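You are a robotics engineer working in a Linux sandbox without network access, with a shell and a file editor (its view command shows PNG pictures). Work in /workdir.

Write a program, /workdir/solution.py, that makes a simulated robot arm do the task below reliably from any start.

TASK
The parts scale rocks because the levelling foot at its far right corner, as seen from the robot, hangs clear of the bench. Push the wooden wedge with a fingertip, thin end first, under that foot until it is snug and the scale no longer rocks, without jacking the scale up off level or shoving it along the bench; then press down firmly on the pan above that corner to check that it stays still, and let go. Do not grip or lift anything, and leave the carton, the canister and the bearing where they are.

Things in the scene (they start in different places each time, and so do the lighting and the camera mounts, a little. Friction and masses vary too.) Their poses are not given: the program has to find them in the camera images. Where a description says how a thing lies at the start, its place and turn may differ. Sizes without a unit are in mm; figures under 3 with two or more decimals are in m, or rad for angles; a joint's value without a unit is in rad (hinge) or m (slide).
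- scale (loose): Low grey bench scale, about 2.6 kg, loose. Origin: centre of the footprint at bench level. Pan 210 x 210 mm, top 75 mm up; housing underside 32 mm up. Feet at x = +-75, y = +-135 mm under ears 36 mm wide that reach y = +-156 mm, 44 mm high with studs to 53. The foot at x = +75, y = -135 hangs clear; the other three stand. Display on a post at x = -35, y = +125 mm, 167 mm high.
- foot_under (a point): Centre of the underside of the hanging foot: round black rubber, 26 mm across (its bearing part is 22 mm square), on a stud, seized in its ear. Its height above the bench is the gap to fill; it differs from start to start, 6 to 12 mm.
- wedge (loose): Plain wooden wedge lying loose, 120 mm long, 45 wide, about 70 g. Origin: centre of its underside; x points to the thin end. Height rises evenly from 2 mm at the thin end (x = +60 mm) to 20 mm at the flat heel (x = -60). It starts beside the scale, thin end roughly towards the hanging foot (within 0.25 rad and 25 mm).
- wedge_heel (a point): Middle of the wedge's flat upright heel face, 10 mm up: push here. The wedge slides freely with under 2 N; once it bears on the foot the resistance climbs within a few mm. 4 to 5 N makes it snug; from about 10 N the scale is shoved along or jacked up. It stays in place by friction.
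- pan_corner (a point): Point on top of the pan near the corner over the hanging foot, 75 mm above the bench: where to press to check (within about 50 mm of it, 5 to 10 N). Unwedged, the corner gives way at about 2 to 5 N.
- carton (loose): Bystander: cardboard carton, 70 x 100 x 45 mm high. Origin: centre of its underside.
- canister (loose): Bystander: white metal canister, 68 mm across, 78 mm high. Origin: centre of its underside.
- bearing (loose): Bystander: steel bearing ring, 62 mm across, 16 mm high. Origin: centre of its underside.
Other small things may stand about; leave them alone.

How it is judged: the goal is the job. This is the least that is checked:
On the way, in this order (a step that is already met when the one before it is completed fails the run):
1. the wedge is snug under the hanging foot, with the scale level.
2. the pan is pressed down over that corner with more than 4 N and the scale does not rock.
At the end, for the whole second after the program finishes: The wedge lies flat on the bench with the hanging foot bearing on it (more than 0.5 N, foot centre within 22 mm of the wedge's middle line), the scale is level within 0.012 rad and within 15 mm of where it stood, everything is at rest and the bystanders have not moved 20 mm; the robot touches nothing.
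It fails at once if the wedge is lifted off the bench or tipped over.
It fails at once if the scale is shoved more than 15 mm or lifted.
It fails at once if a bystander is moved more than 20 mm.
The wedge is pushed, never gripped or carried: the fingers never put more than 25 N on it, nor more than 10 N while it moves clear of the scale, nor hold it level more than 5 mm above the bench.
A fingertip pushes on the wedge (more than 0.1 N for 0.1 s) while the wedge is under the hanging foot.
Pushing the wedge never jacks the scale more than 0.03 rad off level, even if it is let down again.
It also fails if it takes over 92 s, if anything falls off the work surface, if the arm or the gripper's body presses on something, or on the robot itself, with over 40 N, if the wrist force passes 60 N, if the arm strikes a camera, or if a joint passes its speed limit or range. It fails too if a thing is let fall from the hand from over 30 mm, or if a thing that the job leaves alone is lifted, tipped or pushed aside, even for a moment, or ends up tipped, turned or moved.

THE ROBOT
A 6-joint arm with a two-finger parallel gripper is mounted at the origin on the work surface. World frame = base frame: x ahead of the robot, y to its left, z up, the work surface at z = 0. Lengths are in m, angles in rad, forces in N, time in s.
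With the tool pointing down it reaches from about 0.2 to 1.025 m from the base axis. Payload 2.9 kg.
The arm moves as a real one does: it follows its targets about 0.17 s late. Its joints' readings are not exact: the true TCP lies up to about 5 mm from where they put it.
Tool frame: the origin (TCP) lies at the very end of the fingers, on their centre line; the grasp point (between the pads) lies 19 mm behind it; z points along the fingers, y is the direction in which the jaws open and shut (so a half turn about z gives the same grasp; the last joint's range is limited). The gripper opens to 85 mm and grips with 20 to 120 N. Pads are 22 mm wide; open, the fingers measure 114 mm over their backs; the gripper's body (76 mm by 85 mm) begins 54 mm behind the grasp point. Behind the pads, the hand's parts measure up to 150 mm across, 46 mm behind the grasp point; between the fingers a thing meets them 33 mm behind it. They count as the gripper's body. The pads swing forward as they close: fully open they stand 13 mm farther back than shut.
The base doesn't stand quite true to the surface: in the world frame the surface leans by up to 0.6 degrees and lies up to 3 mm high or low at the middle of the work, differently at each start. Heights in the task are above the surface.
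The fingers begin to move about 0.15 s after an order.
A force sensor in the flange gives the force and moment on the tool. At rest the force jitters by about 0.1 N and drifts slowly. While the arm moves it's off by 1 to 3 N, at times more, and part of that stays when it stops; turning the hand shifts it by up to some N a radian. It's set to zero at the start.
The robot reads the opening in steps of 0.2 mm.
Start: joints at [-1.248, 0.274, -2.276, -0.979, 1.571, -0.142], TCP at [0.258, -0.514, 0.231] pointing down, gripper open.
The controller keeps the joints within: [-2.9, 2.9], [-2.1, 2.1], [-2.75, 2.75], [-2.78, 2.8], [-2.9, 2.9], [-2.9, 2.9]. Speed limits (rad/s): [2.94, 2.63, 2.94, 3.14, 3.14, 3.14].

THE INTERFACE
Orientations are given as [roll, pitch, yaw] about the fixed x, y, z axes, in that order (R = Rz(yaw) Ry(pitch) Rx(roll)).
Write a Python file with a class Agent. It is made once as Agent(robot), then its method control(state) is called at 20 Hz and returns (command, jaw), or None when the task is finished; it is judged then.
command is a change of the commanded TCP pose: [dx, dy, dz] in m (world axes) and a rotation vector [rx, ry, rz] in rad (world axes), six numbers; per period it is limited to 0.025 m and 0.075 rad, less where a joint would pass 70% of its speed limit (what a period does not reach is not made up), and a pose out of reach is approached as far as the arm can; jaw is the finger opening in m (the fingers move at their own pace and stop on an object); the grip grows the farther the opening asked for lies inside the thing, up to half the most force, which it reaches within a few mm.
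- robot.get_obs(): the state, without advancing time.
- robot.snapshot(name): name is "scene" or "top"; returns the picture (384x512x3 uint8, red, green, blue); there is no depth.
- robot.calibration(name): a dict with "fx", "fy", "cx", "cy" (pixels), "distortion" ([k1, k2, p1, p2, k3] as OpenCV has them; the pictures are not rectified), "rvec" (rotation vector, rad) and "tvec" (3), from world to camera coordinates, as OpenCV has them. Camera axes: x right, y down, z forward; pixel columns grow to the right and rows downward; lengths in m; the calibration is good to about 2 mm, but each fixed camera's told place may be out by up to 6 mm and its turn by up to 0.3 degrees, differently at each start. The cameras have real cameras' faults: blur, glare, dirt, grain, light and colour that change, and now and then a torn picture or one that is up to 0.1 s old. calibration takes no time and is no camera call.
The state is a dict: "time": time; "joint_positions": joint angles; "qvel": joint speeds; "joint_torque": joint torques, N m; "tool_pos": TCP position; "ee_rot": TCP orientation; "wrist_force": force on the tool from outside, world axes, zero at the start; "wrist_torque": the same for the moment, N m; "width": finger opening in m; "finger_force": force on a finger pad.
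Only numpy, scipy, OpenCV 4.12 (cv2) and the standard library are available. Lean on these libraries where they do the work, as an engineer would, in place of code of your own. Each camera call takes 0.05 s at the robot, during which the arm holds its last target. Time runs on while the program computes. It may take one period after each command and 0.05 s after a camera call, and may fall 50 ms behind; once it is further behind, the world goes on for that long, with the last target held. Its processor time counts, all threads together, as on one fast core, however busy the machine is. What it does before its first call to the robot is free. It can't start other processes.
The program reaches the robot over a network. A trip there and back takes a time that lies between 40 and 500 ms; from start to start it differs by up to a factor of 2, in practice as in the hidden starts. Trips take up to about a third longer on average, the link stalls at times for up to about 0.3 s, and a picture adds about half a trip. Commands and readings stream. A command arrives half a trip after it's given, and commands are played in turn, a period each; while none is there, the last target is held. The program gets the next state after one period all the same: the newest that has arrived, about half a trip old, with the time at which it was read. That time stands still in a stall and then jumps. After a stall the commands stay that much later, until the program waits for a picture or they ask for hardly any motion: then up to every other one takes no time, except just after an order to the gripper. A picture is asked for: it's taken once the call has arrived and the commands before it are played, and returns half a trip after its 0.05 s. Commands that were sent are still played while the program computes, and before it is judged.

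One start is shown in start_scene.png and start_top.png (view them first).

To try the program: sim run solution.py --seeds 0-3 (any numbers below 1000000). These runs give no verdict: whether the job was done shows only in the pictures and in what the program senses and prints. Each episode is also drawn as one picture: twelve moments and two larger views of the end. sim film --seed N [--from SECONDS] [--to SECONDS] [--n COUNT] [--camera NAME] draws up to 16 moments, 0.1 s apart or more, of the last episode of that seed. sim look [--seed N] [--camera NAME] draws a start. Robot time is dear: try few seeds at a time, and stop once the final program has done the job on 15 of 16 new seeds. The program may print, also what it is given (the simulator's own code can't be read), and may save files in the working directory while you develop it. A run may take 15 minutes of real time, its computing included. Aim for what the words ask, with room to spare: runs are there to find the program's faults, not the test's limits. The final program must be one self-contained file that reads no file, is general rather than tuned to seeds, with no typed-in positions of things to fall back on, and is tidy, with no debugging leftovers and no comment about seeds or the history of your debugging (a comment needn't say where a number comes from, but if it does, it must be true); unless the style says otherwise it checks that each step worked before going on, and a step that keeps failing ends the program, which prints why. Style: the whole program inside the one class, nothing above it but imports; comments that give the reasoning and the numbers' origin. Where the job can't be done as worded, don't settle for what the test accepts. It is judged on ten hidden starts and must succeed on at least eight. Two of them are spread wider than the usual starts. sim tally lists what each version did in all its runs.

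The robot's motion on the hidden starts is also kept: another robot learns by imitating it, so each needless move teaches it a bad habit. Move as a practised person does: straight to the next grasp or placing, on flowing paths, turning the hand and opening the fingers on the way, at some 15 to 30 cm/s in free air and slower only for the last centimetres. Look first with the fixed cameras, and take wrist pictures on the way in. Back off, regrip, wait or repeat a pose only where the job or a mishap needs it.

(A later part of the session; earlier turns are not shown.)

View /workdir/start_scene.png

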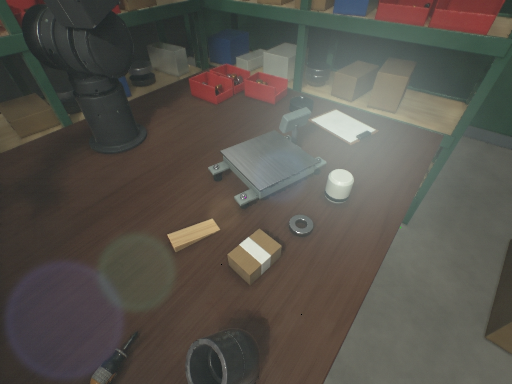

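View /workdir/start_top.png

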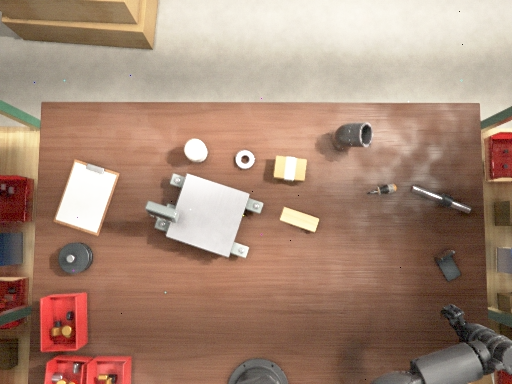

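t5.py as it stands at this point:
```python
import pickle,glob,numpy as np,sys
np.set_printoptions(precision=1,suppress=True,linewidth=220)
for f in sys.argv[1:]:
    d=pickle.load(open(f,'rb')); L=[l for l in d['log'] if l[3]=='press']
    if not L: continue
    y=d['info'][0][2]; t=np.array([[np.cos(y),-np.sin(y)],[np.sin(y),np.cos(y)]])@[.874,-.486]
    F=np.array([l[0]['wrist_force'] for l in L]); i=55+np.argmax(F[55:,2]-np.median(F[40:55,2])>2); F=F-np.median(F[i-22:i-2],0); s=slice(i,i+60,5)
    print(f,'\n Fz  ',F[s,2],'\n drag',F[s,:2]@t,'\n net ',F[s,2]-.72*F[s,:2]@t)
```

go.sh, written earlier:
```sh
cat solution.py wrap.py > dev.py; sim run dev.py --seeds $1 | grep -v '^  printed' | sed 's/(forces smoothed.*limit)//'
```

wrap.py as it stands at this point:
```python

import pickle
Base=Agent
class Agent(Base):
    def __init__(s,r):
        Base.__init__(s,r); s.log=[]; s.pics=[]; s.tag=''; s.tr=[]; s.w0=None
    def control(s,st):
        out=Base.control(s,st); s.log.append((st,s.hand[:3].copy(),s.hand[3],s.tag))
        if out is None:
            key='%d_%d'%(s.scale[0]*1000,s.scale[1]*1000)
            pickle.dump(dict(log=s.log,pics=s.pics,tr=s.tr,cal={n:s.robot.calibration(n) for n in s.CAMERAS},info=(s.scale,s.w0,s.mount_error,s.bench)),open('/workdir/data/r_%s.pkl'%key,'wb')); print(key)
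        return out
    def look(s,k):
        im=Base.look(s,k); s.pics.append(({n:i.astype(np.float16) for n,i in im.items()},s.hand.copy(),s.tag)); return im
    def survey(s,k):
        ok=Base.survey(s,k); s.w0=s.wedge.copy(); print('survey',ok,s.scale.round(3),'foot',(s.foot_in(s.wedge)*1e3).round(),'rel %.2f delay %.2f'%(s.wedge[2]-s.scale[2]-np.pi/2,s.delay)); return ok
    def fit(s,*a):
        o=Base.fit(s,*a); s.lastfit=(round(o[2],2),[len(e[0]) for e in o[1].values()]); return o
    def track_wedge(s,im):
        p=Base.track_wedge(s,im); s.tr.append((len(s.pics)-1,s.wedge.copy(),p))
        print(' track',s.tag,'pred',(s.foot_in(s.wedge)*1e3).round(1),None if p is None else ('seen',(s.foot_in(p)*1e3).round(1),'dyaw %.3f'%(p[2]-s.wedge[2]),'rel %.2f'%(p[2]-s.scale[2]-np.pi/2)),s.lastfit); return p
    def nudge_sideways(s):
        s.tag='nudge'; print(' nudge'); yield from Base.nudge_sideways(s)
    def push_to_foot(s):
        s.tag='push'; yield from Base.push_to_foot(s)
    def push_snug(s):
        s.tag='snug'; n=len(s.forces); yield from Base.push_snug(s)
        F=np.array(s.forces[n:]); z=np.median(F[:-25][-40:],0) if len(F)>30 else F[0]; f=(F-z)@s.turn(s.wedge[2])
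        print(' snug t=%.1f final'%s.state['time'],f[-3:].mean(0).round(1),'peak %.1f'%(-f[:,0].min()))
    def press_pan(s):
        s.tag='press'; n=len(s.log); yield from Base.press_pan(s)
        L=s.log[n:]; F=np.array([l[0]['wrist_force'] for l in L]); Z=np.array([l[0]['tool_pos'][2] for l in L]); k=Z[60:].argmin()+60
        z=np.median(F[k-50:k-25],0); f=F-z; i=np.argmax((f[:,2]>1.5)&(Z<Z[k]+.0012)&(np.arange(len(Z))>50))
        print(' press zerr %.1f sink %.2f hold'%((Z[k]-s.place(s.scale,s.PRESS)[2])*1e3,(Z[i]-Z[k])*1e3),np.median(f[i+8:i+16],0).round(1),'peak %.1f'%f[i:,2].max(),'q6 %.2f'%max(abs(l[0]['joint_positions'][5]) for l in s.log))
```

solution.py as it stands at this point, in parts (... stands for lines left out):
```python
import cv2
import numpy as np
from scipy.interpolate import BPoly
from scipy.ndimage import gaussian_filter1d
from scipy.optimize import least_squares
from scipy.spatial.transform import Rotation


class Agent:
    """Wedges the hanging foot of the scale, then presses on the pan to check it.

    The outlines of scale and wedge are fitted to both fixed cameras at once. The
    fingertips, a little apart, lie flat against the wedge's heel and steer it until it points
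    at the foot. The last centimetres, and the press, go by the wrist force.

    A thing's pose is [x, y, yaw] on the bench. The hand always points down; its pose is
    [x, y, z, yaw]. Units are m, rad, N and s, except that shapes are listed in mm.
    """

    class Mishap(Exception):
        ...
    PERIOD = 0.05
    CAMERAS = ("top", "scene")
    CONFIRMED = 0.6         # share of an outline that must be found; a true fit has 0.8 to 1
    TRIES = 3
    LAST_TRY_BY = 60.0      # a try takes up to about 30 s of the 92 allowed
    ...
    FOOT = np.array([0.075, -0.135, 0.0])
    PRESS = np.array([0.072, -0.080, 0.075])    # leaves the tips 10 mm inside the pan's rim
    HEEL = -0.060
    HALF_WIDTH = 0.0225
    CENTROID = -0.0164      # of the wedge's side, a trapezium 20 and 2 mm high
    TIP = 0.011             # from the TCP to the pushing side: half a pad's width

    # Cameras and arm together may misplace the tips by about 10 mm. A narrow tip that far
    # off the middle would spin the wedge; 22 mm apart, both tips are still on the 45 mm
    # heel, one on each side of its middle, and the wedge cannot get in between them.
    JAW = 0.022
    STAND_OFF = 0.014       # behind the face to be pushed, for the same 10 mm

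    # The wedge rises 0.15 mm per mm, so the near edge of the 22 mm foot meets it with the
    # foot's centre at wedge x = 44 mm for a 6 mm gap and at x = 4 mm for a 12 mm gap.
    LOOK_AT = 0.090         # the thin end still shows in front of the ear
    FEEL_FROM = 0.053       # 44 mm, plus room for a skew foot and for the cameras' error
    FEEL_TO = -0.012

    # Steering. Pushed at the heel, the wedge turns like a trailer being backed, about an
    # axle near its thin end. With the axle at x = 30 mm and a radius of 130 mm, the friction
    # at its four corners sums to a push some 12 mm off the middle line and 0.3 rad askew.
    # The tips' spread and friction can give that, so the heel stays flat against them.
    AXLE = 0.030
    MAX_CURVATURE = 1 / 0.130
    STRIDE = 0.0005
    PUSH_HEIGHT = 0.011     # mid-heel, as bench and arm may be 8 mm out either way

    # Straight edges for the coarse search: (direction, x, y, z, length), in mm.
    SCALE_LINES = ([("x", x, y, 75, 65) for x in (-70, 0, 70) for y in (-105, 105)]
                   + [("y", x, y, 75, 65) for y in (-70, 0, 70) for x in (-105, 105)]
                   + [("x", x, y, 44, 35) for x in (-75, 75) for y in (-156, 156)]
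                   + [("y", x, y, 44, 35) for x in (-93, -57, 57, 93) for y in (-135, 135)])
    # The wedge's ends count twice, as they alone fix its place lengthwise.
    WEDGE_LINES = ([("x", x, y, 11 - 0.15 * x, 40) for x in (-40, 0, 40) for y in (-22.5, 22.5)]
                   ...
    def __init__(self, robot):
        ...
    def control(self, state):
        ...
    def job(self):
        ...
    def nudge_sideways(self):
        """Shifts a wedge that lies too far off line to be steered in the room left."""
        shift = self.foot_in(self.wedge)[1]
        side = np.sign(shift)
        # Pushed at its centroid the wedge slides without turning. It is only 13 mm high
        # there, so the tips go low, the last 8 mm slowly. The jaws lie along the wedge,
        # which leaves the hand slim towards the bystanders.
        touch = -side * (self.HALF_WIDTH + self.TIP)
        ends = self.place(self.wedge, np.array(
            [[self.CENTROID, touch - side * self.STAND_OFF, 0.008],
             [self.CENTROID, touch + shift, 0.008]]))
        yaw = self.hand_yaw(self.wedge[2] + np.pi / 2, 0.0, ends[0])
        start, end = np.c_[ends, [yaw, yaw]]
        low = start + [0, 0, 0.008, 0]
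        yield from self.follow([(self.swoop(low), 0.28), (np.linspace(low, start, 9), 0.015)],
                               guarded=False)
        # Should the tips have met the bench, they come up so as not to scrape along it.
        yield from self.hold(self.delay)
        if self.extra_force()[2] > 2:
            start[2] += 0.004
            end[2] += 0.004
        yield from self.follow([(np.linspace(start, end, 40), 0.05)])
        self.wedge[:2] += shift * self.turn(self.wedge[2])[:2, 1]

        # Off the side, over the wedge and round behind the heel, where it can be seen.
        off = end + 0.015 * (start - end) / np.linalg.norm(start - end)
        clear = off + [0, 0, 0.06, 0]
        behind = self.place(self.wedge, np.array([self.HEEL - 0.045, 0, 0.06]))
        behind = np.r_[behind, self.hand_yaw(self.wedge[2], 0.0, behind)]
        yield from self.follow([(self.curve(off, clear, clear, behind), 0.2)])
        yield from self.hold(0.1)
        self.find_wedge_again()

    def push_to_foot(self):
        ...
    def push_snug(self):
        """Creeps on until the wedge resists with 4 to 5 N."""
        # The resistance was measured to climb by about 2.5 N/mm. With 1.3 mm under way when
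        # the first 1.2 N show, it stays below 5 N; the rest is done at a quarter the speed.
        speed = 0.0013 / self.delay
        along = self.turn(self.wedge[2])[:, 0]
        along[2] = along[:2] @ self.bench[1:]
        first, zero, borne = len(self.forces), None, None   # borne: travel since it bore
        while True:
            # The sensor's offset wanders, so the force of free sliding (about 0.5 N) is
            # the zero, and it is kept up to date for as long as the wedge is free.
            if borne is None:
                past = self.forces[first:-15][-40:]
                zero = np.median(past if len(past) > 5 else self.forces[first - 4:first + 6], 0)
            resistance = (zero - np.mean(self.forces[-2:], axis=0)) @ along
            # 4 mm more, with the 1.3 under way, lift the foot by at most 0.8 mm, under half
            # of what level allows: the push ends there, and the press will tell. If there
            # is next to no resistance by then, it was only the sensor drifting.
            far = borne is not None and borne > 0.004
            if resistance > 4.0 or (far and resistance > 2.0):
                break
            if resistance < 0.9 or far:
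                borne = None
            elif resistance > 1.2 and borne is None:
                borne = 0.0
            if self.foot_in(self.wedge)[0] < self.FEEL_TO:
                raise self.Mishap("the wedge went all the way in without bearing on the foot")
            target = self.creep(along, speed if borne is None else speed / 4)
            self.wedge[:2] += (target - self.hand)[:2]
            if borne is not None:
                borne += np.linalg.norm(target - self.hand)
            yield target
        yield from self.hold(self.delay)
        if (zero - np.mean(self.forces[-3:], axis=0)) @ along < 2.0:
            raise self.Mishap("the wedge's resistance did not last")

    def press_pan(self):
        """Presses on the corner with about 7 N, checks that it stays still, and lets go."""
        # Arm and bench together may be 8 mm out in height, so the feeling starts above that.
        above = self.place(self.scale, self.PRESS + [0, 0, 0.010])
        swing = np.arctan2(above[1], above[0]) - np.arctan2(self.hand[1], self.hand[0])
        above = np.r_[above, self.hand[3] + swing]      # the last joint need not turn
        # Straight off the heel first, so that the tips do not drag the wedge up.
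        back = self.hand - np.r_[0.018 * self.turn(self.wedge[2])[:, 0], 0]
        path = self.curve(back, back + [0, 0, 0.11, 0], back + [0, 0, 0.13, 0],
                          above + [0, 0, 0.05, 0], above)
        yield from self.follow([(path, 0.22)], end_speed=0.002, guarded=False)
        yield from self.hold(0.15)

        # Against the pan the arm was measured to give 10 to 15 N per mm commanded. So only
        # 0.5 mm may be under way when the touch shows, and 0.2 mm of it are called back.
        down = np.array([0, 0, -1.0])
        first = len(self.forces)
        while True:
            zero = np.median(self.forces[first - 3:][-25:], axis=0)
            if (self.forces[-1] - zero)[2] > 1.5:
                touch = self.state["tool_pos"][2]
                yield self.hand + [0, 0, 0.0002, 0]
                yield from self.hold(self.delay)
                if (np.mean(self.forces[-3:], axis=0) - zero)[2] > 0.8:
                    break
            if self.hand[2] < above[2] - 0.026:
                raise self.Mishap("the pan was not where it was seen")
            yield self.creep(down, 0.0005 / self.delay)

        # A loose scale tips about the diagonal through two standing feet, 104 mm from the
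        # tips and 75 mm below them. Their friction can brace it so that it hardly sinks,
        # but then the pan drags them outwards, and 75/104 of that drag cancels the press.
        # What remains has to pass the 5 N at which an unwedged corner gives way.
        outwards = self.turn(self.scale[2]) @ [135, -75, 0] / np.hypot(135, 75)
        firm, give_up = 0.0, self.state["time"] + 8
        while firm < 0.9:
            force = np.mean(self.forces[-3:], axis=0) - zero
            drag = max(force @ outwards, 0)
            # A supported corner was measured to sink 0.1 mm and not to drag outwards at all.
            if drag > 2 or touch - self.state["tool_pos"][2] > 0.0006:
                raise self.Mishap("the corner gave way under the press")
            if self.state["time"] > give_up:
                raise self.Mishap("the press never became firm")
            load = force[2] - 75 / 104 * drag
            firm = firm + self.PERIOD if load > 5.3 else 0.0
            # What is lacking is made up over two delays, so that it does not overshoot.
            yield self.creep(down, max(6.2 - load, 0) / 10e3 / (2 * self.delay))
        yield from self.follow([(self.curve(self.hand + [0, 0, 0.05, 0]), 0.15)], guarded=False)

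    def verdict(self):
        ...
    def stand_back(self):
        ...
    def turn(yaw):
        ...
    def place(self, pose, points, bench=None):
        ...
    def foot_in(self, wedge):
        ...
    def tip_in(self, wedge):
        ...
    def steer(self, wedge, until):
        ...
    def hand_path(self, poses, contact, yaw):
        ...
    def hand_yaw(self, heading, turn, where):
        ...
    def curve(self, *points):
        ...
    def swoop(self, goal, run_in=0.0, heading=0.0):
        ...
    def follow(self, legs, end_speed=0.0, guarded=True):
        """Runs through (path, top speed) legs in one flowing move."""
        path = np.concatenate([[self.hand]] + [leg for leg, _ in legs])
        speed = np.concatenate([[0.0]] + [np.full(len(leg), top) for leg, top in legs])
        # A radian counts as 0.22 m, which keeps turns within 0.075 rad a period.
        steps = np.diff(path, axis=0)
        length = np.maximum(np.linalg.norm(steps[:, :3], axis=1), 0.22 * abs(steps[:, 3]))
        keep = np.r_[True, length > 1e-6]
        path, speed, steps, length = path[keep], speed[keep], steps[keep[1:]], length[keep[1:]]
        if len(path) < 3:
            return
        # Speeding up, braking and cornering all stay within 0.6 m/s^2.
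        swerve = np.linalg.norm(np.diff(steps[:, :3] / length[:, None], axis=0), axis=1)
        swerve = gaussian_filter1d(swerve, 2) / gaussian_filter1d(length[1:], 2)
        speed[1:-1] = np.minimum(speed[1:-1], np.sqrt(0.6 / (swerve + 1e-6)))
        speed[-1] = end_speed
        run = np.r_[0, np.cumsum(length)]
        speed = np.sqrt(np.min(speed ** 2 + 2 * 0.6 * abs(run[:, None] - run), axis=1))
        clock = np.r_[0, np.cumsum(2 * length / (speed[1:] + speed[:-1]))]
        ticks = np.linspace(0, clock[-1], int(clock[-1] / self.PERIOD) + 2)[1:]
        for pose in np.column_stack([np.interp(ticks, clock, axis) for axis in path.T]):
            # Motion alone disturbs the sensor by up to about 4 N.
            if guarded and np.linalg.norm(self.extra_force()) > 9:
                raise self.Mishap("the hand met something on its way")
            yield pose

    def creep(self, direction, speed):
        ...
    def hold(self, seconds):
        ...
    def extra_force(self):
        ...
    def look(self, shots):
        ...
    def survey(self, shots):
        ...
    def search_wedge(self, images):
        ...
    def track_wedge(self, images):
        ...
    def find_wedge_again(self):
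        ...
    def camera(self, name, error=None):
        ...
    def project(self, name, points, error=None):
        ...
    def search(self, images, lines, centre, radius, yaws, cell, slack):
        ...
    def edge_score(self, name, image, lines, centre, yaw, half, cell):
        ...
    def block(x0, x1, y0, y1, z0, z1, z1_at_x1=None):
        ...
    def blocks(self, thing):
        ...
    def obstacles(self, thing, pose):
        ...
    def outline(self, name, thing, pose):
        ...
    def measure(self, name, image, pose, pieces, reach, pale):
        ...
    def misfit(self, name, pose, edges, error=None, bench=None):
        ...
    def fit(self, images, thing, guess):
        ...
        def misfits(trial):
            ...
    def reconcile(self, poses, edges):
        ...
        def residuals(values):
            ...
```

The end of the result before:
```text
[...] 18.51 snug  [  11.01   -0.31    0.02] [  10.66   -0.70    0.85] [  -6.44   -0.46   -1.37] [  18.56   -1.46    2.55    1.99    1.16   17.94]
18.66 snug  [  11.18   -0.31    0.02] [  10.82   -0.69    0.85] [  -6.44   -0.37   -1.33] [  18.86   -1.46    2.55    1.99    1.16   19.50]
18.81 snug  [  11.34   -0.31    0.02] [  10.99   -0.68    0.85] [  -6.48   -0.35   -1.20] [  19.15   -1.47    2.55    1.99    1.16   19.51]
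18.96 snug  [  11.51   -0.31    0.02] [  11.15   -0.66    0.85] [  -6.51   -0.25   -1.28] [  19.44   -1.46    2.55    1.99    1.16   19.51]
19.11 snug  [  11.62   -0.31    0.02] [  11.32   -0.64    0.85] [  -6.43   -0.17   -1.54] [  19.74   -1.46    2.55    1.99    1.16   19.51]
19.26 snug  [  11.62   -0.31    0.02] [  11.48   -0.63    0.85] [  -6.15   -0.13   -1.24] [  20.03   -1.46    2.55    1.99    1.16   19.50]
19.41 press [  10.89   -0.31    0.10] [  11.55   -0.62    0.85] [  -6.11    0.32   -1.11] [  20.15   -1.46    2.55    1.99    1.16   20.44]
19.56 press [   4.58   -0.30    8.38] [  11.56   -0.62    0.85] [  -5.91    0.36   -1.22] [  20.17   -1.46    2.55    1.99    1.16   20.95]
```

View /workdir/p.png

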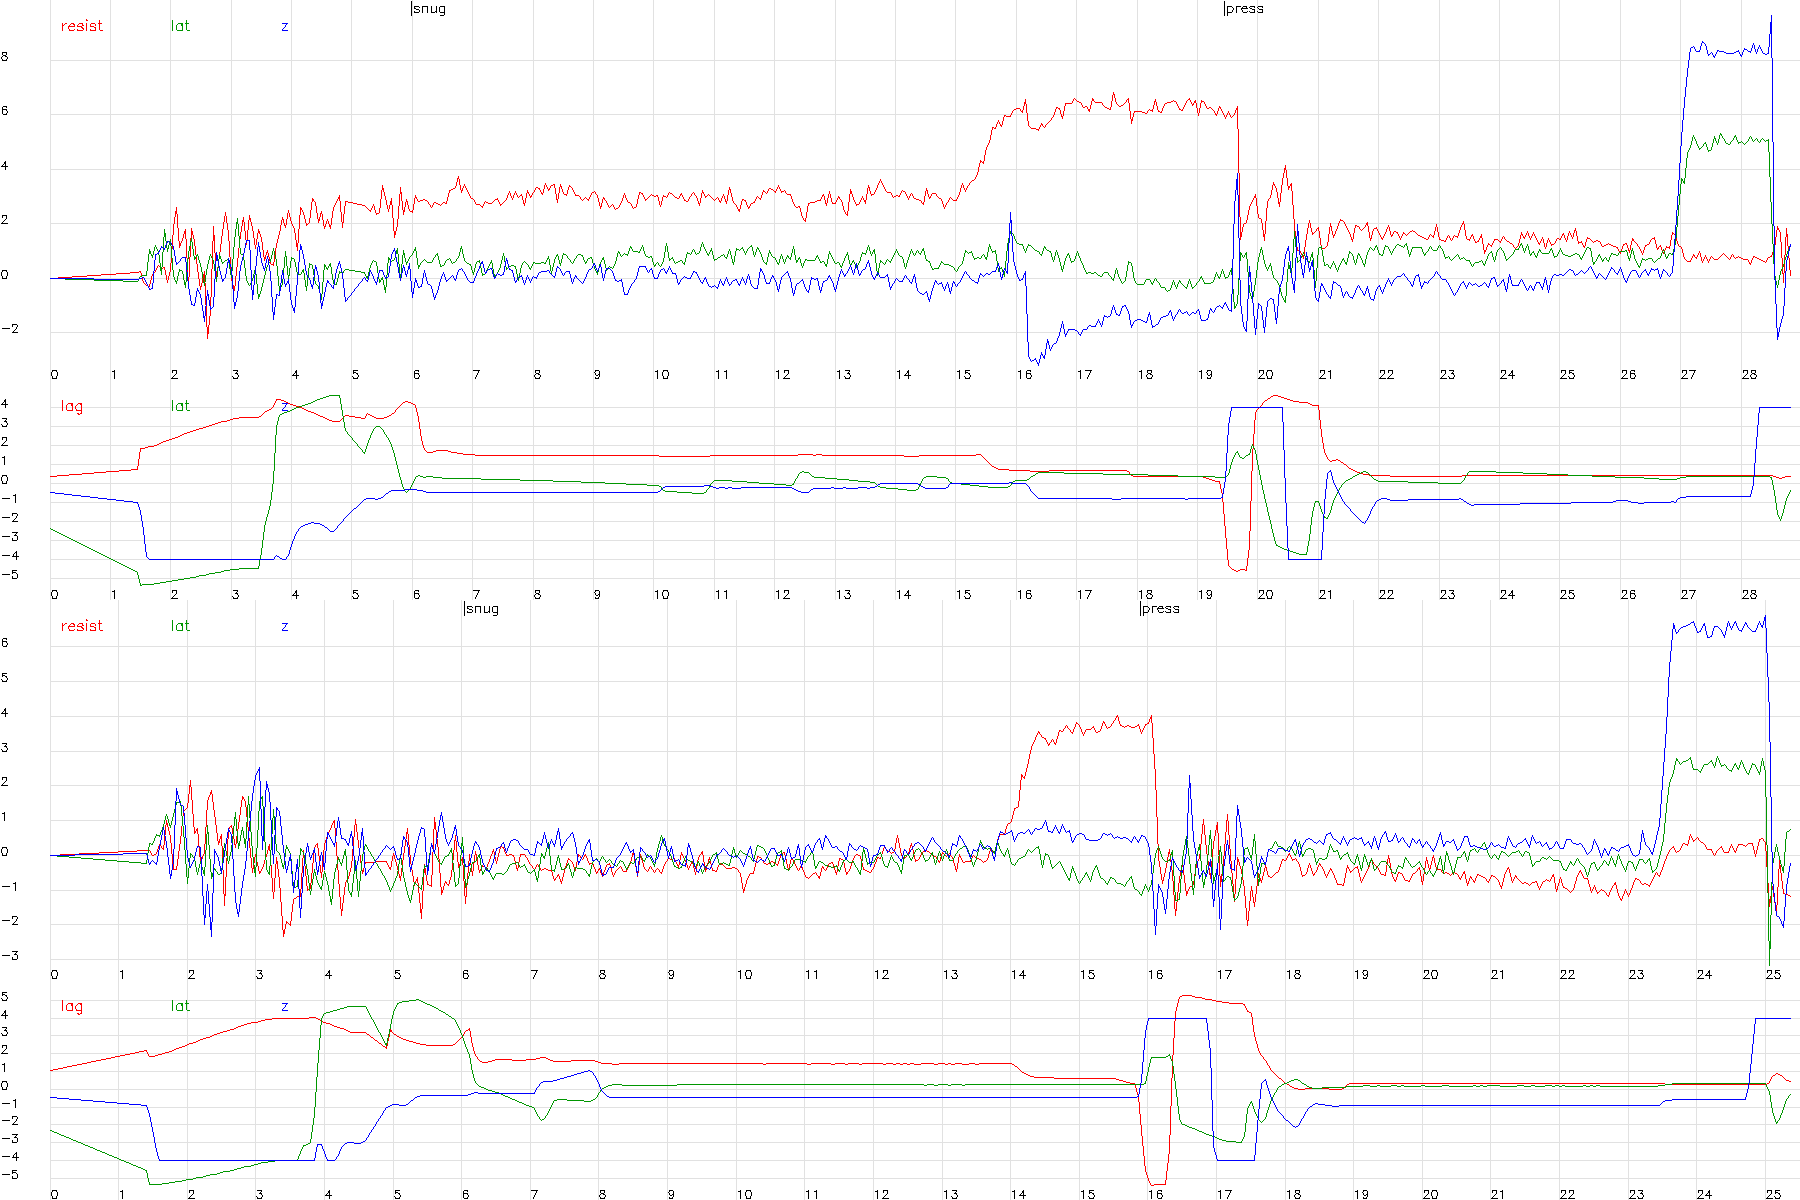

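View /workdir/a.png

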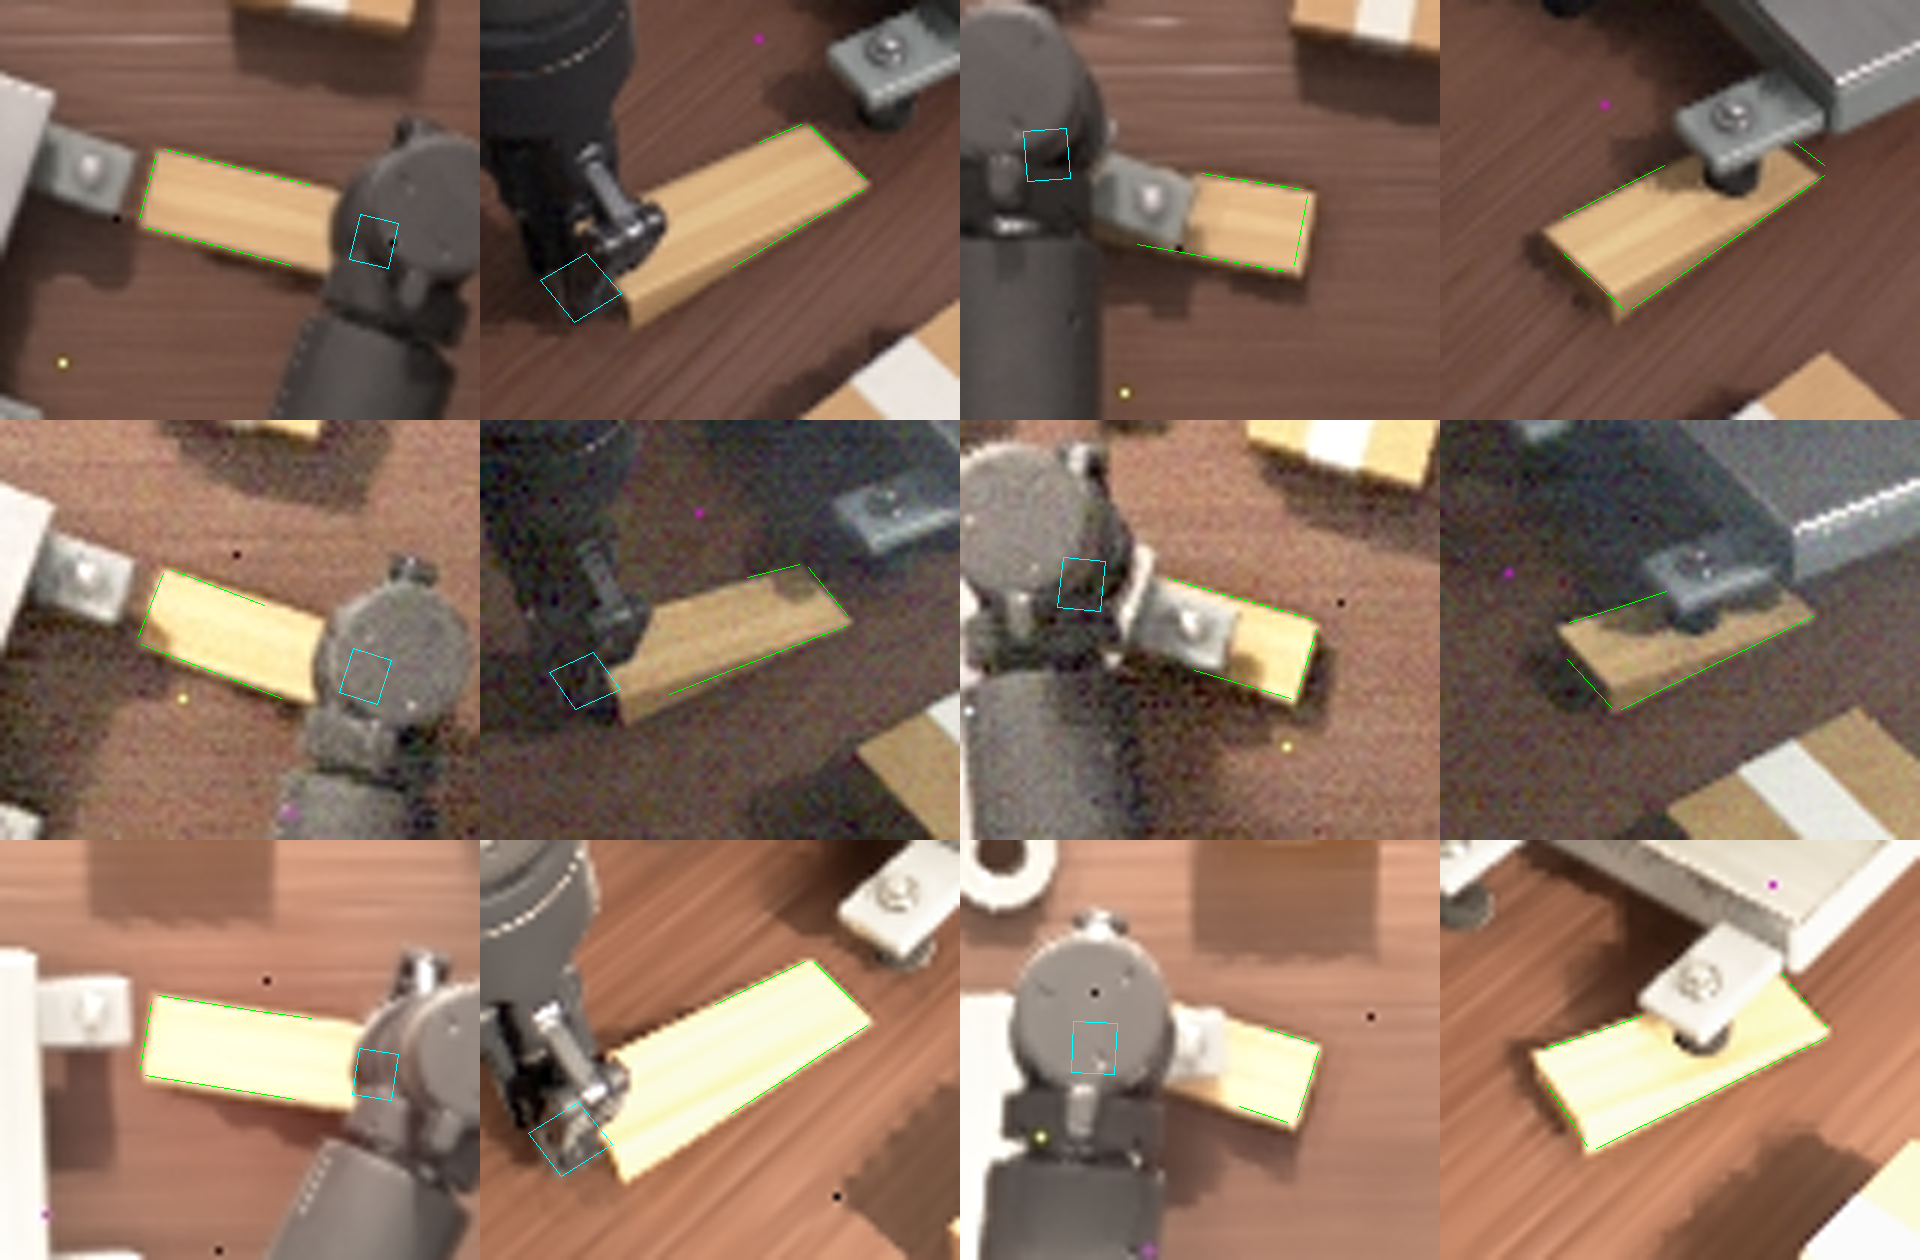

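```bash
cd /workdir; python3 - <<'E'
s=open('solution.py').read()
def rep(a,b):
    global s
    assert s.count(a)==1,a
    s=s.replace(a,b)
def between(a,b,new):
    global s
    i=s.index(a); j=s.index(b,i); s=s[:i]+new+s[j:]
between("        first, zero, borne =","        yield from self.hold(self.delay)\n        if (zero - np.mean",'''        first, loaded = len(self.forces), 0.0       # loaded: travel against more than 2 N
        while True:
            # The sensor's offset wanders, so the force of free sliding (about 0.5 N) is
            # the zero, and it is kept up to date for as long as the wedge is free.
            if not loaded:
                past = self.forces[first:-15][-40:]
                zero = np.median(past if len(past) > 5 else self.forces[first - 4:first + 6], 0)
            resistance = (zero - np.mean(self.forces[-2:], axis=0)) @ along
            # From 2 N to snug takes under 1 mm. If it takes longer, the bench is slippery
            # and the scale is starting to give: the wedge is as tight as it can be.
            if resistance > 3.8 or loaded > 0.0012:
                break
            if self.foot_in(self.wedge)[0] < self.FEEL_TO:
                raise self.Mishap("the wedge went all the way in without bearing on the foot")
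            target = self.creep(along, speed if resistance < 1.2 else speed / 4)
            step = (target - self.hand)[:2]
            self.wedge[:2] += step
            if resistance > 2.0:
                loaded += np.linalg.norm(step)
            elif resistance < 1.0:
                loaded = 0.0
            yield target
''')
rep("@ along < 2.0:","@ along < 1.5:")
rep("    PUSH_HEIGHT = 0.011     # mid-heel, as bench and arm may be 8 mm out either way\n","")
rep("for the same 10 mm\n","for the same 10 mm\n    PUSH_HEIGHT = 0.011     # mid-heel, as bench and arm may be 8 mm out either way\n")
rep("    STRIDE = 0.0005\n","    STRIDE = 0.0005         # between the poses of a planned push\n")
rep('''    The outlines of scale and wedge are fitted to both fixed cameras at once. The
    fingertips, a little apart, lie flat against the wedge's heel and steer it until it points
    at the foot. The last centimetres, and the press, go by the wrist force.''','''    The outlines of scale and wedge are fitted to both fixed cameras at once. The fingertips,
    a little apart, lie flat against the wedge's heel and steer it until it points at the
    foot. The last centimetres, and the press, go by the wrist force.''')
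rep("# the thin end still shows in front of the ear","# look while the thin end still shows in front of the ear")
rep("    FEEL_TO = -0.012\n","    FEEL_TO = -0.012        # well past the widest gap, with the tips still clear of the ear\n")
rep("        # Motion alone","        # Motion alone") if False else None
open('solution.py','w').write(s)
E
sed -i 's/z=np.median(F\[:-25\]\[-40:\],0) if len(F)>30/z=np.median(F[:-45][-40:],0) if len(F)>50/' wrap.py; awk 'length>100' solution.py; bash go.sh 103 | grep -v drawn; sed -n 340,420p solution.py
```

```text
seed 103: ran (27.2 s, 0.67 s of it while the program computed)
  peaks : {'wrist_N': 8.34, 'joint_speed': 0.25}
    survey True [0.5   0.095 0.034] foot [146. -34.] rel 0.09 delay 0.30
     track push pred [90.  -6.8] ('seen', array([92.5, -4.8]), 'dyaw -0.002', 'rel -0.21') (np.float64(1.0), [7, 7])
     snug t=16.3 final [-4.1 -0.4  0.6] peak 4.2
     press zerr 1.1 sink 0.07 hold [-3.   0.7  7.1] peak 7.5 q6 1.50
     track press pred [10.3 -0.2] ('seen', array([9.2, 0.6]), 'dyaw -0.028', 'rel -0.34') (np.float64(1.0), [4, 11])
    Done: the corner is firm, the foot is 1 mm off the wedge's middle line and the scale has moved 0 mm.
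    500_94
1 run

    def hand_yaw(self, heading, turn, where):
        """Of the two yaws that push along `heading`, the nearer that leaves room to turn."""
        # With the hand down, the last joint stands at the bearing from the base less the
        # yaw; 2.4 of its 2.9 rad leaves room for the base's swing during the push.
        bearing = np.arctan2(where[1], where[0])
        yaws = [yaw for yaw in heading + np.pi * np.arange(-3, 3)
                if max(abs(bearing - yaw), abs(bearing - yaw - turn)) < 2.4]
        return min(yaws, key=lambda yaw: abs(yaw - self.hand[3]))

    # ------------------------------------------------------------------ motion

    def curve(self, *points):
        """A Bezier curve from the hand through the given control poses."""
        return BPoly(np.array([self.hand, *points])[:, None], [0, 1])(np.linspace(0, 1, 200))

    def swoop(self, goal, run_in=0.0, heading=0.0):
        """A curve that stays over the bystanders, drops steeply and runs in along `heading`."""
        behind = goal - np.r_[run_in * self.turn(heading)[:, 0], 0]
        over = behind + [0, 0, min(0.14, self.hand[2] - goal[2]), 0]
        return self.curve(over, (over + behind) / 2, behind, goal)

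    def follow(self, legs, end_speed=0.0, guarded=True):
        """Runs through (path, top speed) legs in one flowing move."""
        path = np.concatenate([[self.hand]] + [leg for leg, _ in legs])
        speed = np.concatenate([[0.0]] + [np.full(len(leg), top) for leg, top in legs])
        # A radian counts as 0.22 m, which keeps turns within 0.075 rad a period.
        steps = np.diff(path, axis=0)
        length = np.maximum(np.linalg.norm(steps[:, :3], axis=1), 0.22 * abs(steps[:, 3]))
        keep = np.r_[True, length > 1e-6]
        path, speed, steps, length = path[keep], speed[keep], steps[keep[1:]], length[keep[1:]]
        if len(path) < 3:
            return
        # Speeding up, braking and cornering all stay within 0.6 m/s^2.
        swerve = np.linalg.norm(np.diff(steps[:, :3] / length[:, None], axis=0), axis=1)
        swerve = gaussian_filter1d(swerve, 2) / gaussian_filter1d(length[1:], 2)
        speed[1:-1] = np.minimum(speed[1:-1], np.sqrt(0.6 / (swerve + 1e-6)))
        speed[-1] = end_speed
        run = np.r_[0, np.cumsum(length)]
        speed = np.sqrt(np.min(speed ** 2 + 2 * 0.6 * abs(run[:, None] - run), axis=1))
        clock = np.r_[0, np.cumsum(2 * length / (speed[1:] + speed[:-1]))]
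        ticks = np.linspace(0, clock[-1], int(clock[-1] / self.PERIOD) + 2)[1:]
        for pose in np.column_stack([np.interp(ticks, clock, axis) for axis in path.T]):
            # Motion alone disturbs the sensor by up to about 4 N.
            if guarded and np.linalg.norm(self.extra_force()) > 9:
                raise self.Mishap("the hand met something on its way")
            yield pose

    def creep(self, direction, speed):
        """One slow step, left out while the link stalls and no force can be read."""
        return self.hand + np.r_[direction, 0] * speed * self.PERIOD * self.fresh

    def hold(self, seconds):
        for _ in range(round(seconds / self.PERIOD)):
            yield self.hand

    def extra_force(self):
        """The present force, less what it has mostly been in the last one and a half s."""
        return np.mean(self.forces[-2:], axis=0) - np.median(self.forces[-30:], axis=0)

    # ------------------------------------------------------------------ seeing

    def look(self, shots):
        """An undistorted picture from each camera; the median removes grain and tears."""
        images, times = {}, [self.robot.get_obs()["time"]]
        for name in self.CAMERAS:
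            frames = []
            for _ in range(shots):
                frames.append(self.robot.snapshot(name))
                times.append(self.robot.get_obs()["time"])
            images[name] = cv2.undistort(np.median(np.float32(frames), axis=0),
                                         *self.lens[name][:2])
        if self.delay is None:
            # From a force arising to the arm standing: a trip over the link, a period and
            # the arm's 0.17 s. A picture takes just a trip and a period.
            self.delay = np.median(np.diff(times)) + 0.17
        return images

    def survey(self, shots):
        """Finds the scale, then the wedge; says whether both outlines were really there."""
        images = self.look(shots)
```

```bash
cd /workdir; sim run solution.py --seeds 2000-2007 | grep -v '^  printed' | sed 's/(forces smoothed.*limit)//'
```

```text
seed 2000: ran (21.08 s, 0.58 s of it while the program computed)
  peaks : {'wrist_N': 8.7, 'joint_speed': 0.27}
    Done: the corner is firm, the foot is 1 mm off the wedge's middle line and the scale has moved 0 mm.
seed 2001: ran (23.92 s, 0.64 s of it while the program computed)
  peaks : {'wrist_N': 9.1, 'joint_speed': 0.25}
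    Done: the corner is firm, the foot is 0 mm off the wedge's middle line and the scale has moved 0 mm.
seed 2002: ran (24.47 s, 0.66 s of it while the program computed)
  peaks : {'wrist_N': 6.74, 'joint_speed': 0.27}
    Done: the corner is firm, the foot is 0 mm off the wedge's middle line and the scale has moved 0 mm.
seed 2003: ran (27.73 s, 0.72 s of it while the program computed)
  peaks : {'wrist_N': 9.59, 'joint_speed': 0.35}
    Done: the corner is firm, the foot is 0 mm off the wedge's middle line and the scale has moved 0 mm.
seed 2004: ran (21.27 s, 0.46 s of it while the program computed)
  peaks : {'wrist_N': 8.66, 'joint_speed': 0.31}
    Done: the corner is firm, the foot is 1 mm off the wedge's middle line and the scale has moved 1 mm.
seed 2005: ran (19.69 s, 0.58 s of it while the program computed)
  peaks : {'wrist_N': 13.4, 'joint_speed': 0.28}
    Done: the corner is firm, the foot is 0 mm off the wedge's middle line and the scale has moved 0 mm.
seed 2006: ran (25.24 s, 0.68 s of it while the program computed)
  peaks : {'wrist_N': 14.68, 'joint_speed': 0.23}
    Done: the corner is firm, the foot is 1 mm off the wedge's middle line and the scale has moved 1 mm.
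seed 2007: ran (21.41 s, 0.6 s of it while the program computed)
  peaks : {'wrist_N': 7.43, 'joint_speed': 0.23}
    Done: the corner is firm, the foot is 1 mm off the wedge's middle line and the scale has moved 0 mm.
seed 2000 drawn, picture: /workdir/pics/film_41_2000.png
seed 2001 drawn, picture: /workdir/pics/film_41_2001.png
seed 2002 drawn, picture: /workdir/pics/film_41_2002.png
seed 2003 drawn, picture: /workdir/pics/film_41_2003.png
seed 2004 drawn, picture: /workdir/pics/film_41_2004.png
seed 2005 drawn, picture: /workdir/pics/film_41_2005.png
seed 2006 drawn, picture: /workdir/pics/film_41_2006.png
seed 2007 drawn, picture: /workdir/pics/film_41_2007.png
8 run
```

```bash
cd /workdir; rm data/r_*; bash go.sh 2005-2006 | grep -v drawn; python3 pl.py data/r_*; python3 t5.py data/r_*
```

View /workdir/p.png

```text
seed 2005: ran (19.7 s, 0.59 s of it while the program computed)
  peaks : {'wrist_N': 13.4, 'joint_speed': 0.28}
    survey True [0.556 0.091 0.052] foot [131.  39.] rel -0.25 delay 0.28
     track push pred [89.6 10. ] ('seen', array([88.9, 10.3]), 'dyaw -0.038', 'rel 0.07') (np.float64(1.0), [7, 2])
     snug t=7.8 final [-4.5  0.3 -1.7] peak 5.1
     press zerr 2.7 sink 0.19 hold [-1.  -0.6  7.3] peak 7.6 q6 1.27
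     track press pred [47.5  0.5] ('seen', array([47. ,  0.1]), 'dyaw 0.018', 'rel 0.31') (np.float64(1.0), [7, 11])
    Done: the corner is firm, the foot is 0 mm off the wedge's middle line and the scale has moved 0 mm.
    556_90
seed 2006: ran (21.65 s, 0.54 s of it while the program computed)
  peaks : {'wrist_N': 6.81, 'joint_speed': 0.23}
    survey True [ 0.633  0.132 -0.22 ] foot [164. -12.] rel 0.22 delay 0.28
     track push pred [89.6 -1.9] ('seen', array([94.9,  0.8]), 'dyaw -0.015', 'rel 0.10') (np.float64(1.0), [7, 5])
     snug t=11.0 final [-5.2  0.2  1.2] peak 5.3
     press zerr 1.1 sink 0.07 hold [-2.9  0.7  6. ] peak 6.3 q6 1.37
     track press pred [33.  0.] ('seen', array([32.5,  0.8]), 'dyaw -0.004', 'rel 0.11') (np.float64(1.0), [6, 11])
    Done: the corner is firm, the foot is 1 mm off the wedge's middle line and the scale has moved 1 mm.
    632_132
2 run
data/r_556_90.pkl 
 Fz   [ 2.5  5.2  5.1  5.2  4.9  5.   5.   5.   5.1  4.9  5.2 10.2] 
 drag [-0.8 -1.6 -1.4 -1.6 -1.8 -1.5 -1.4 -1.5 -1.5 -1.5 -1.8 -1.7] 
 net  [ 3.   6.4  6.1  6.3  6.2  6.1  6.   6.1  6.2  6.   6.5 11.4]
data/r_632_132.pkl 
 Fz   [ 2.1  5.6  5.7  5.8  5.8  6.2  5.8 -1.3] 
 drag [-0.9 -2.6 -2.6 -2.5 -2.7 -2.7 -2.6  0.6] 
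 net  [ 2.7  7.5  7.6  7.6  7.8  8.1  7.7 -1.7]
```

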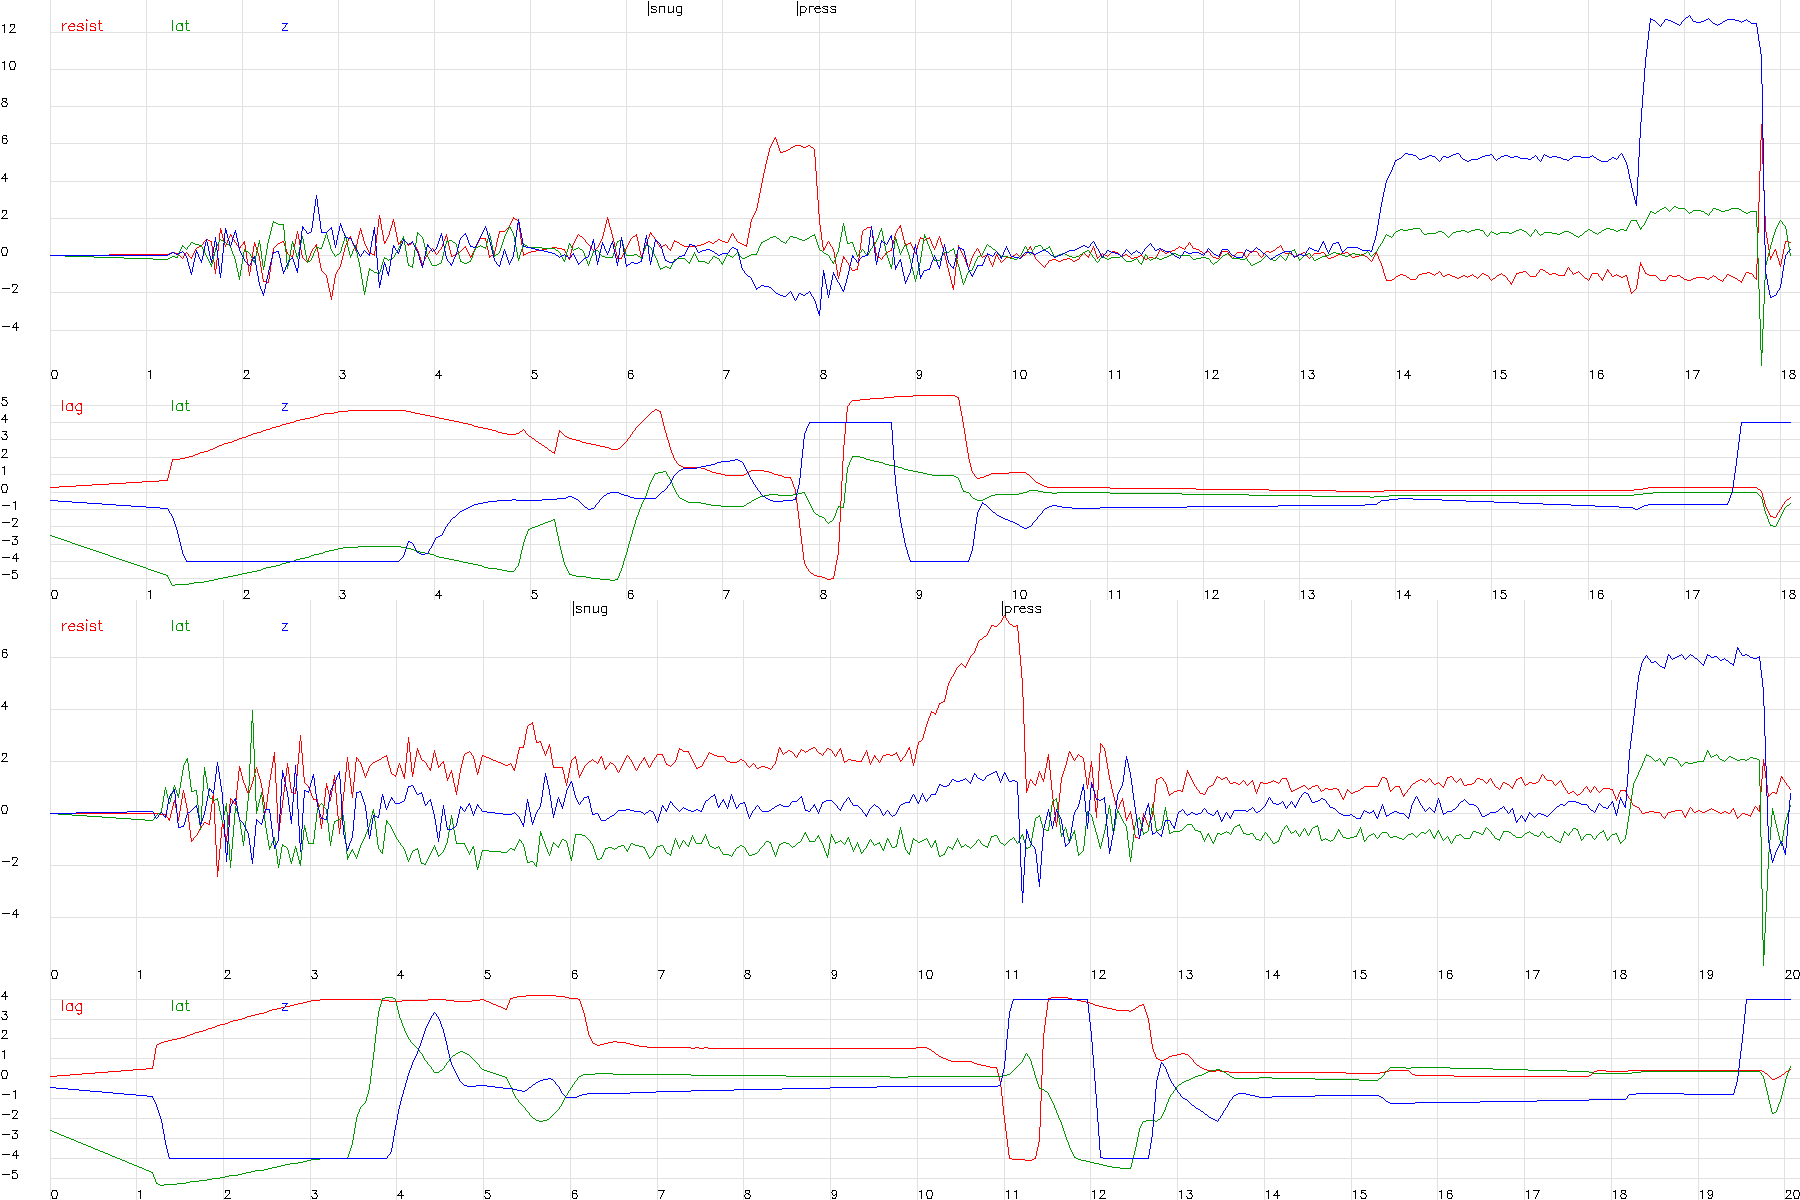

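```bash
cd /workdir; python3 - <<'E'
s=open('solution.py').read()
def rep(a,b):
    global s
    assert s.count(a)==1,a
    s=s.replace(a,b)
rep("FEEL_FROM = 0.053       # 44 mm, plus room for a skew foot and for the cameras' error","FEEL_FROM = 0.058       # 44 mm, 5 for a skew foot, 4 for the cameras, 5 to zero the force")
rep('''        # Against the pan the arm was measured to give 10 to 15 N per mm commanded. So only
        # 0.5 mm may be under way when the touch shows, and 0.2 mm of it are called back.
''','''        # Against the pan the arm was measured to give 10 to 15 N per mm commanded. So only
        # 0.5 mm may be under way when the touch shows, and 0.1 mm of it is called back. The
        # force is best reached in this one go: once stopped, the joints stick and then jump.
''')
rep("[0, 0, 0.0002, 0]","[0, 0, 0.0001, 0]")
rep('''            firm = firm + self.PERIOD if load > 5.3 else 0.0
            # What is lacking is made up over two delays, so that it does not overshoot.
            yield self.creep(down, max(6.2 - load, 0) / 10e3 / (2 * self.delay))
''','''            if load > 5.0:
                firm += self.PERIOD
            yield self.creep(down, 0.0 if load > 5.0 else 0.0001 / self.delay)
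''')
rep("while firm < 0.9:","while firm < 1.0:")
open('solution.py','w').write(s)
E
awk 'length>100' solution.py; sim run solution.py --seeds 3000-3007 | grep -vE '^  printed|drawn' | sed 's/(forces smoothed.*limit)//'
```

```text
seed 3000: ran (21.69 s, 0.59 s of it while the program computed)
  peaks : {'wrist_N': 11.74, 'joint_speed': 0.37}
    Done: the corner is firm, the foot is 1 mm off the wedge's middle line and the scale has moved 1 mm.
seed 3001: ran (18.1 s, 0.76 s of it while the program computed)
  peaks : {'wrist_N': 9.02, 'joint_speed': 0.3}
    Done: the corner is firm, the foot is 1 mm off the wedge's middle line and the scale has moved 1 mm.
seed 3002: ran (20.37 s, 0.68 s of it while the program computed)
  peaks : {'wrist_N': 9.33, 'joint_speed': 0.31}
    Done: the corner is firm, the foot is 1 mm off the wedge's middle line and the scale has moved 0 mm.
seed 3003: ran (20.11 s, 0.65 s of it while the program computed)
  peaks : {'wrist_N': 10.26, 'joint_speed': 0.35}
    Done: the corner is firm, the foot is 1 mm off the wedge's middle line and the scale has moved 0 mm.
seed 3004: ran (19.18 s, 0.57 s of it while the program computed)
  peaks : {'wrist_N': 7.2, 'joint_speed': 0.27}
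    Done: the corner is firm, the foot is 1 mm off the wedge's middle line and the scale has moved 0 mm.
seed 3005: ran (25.73 s, 0.53 s of it while the program computed)
  peaks : {'wrist_N': 10.26, 'joint_speed': 0.25}
    Done: the corner is firm, the foot is 0 mm off the wedge's middle line and the scale has moved 1 mm.
seed 3006: ran (18.83 s, 0.52 s of it while the program computed)
  peaks : {'wrist_N': 8.64, 'joint_speed': 0.34}
    Done: the corner is firm, the foot is 0 mm off the wedge's middle line and the scale has moved 0 mm.
seed 3007: ran (24.12 s, 0.79 s of it while the program computed)
  peaks : {'wrist_N': 10.11, 'joint_speed': 0.31}
    Done: the corner is firm, the foot is 1 mm off the wedge's middle line and the scale has moved 1 mm.
8 run
```

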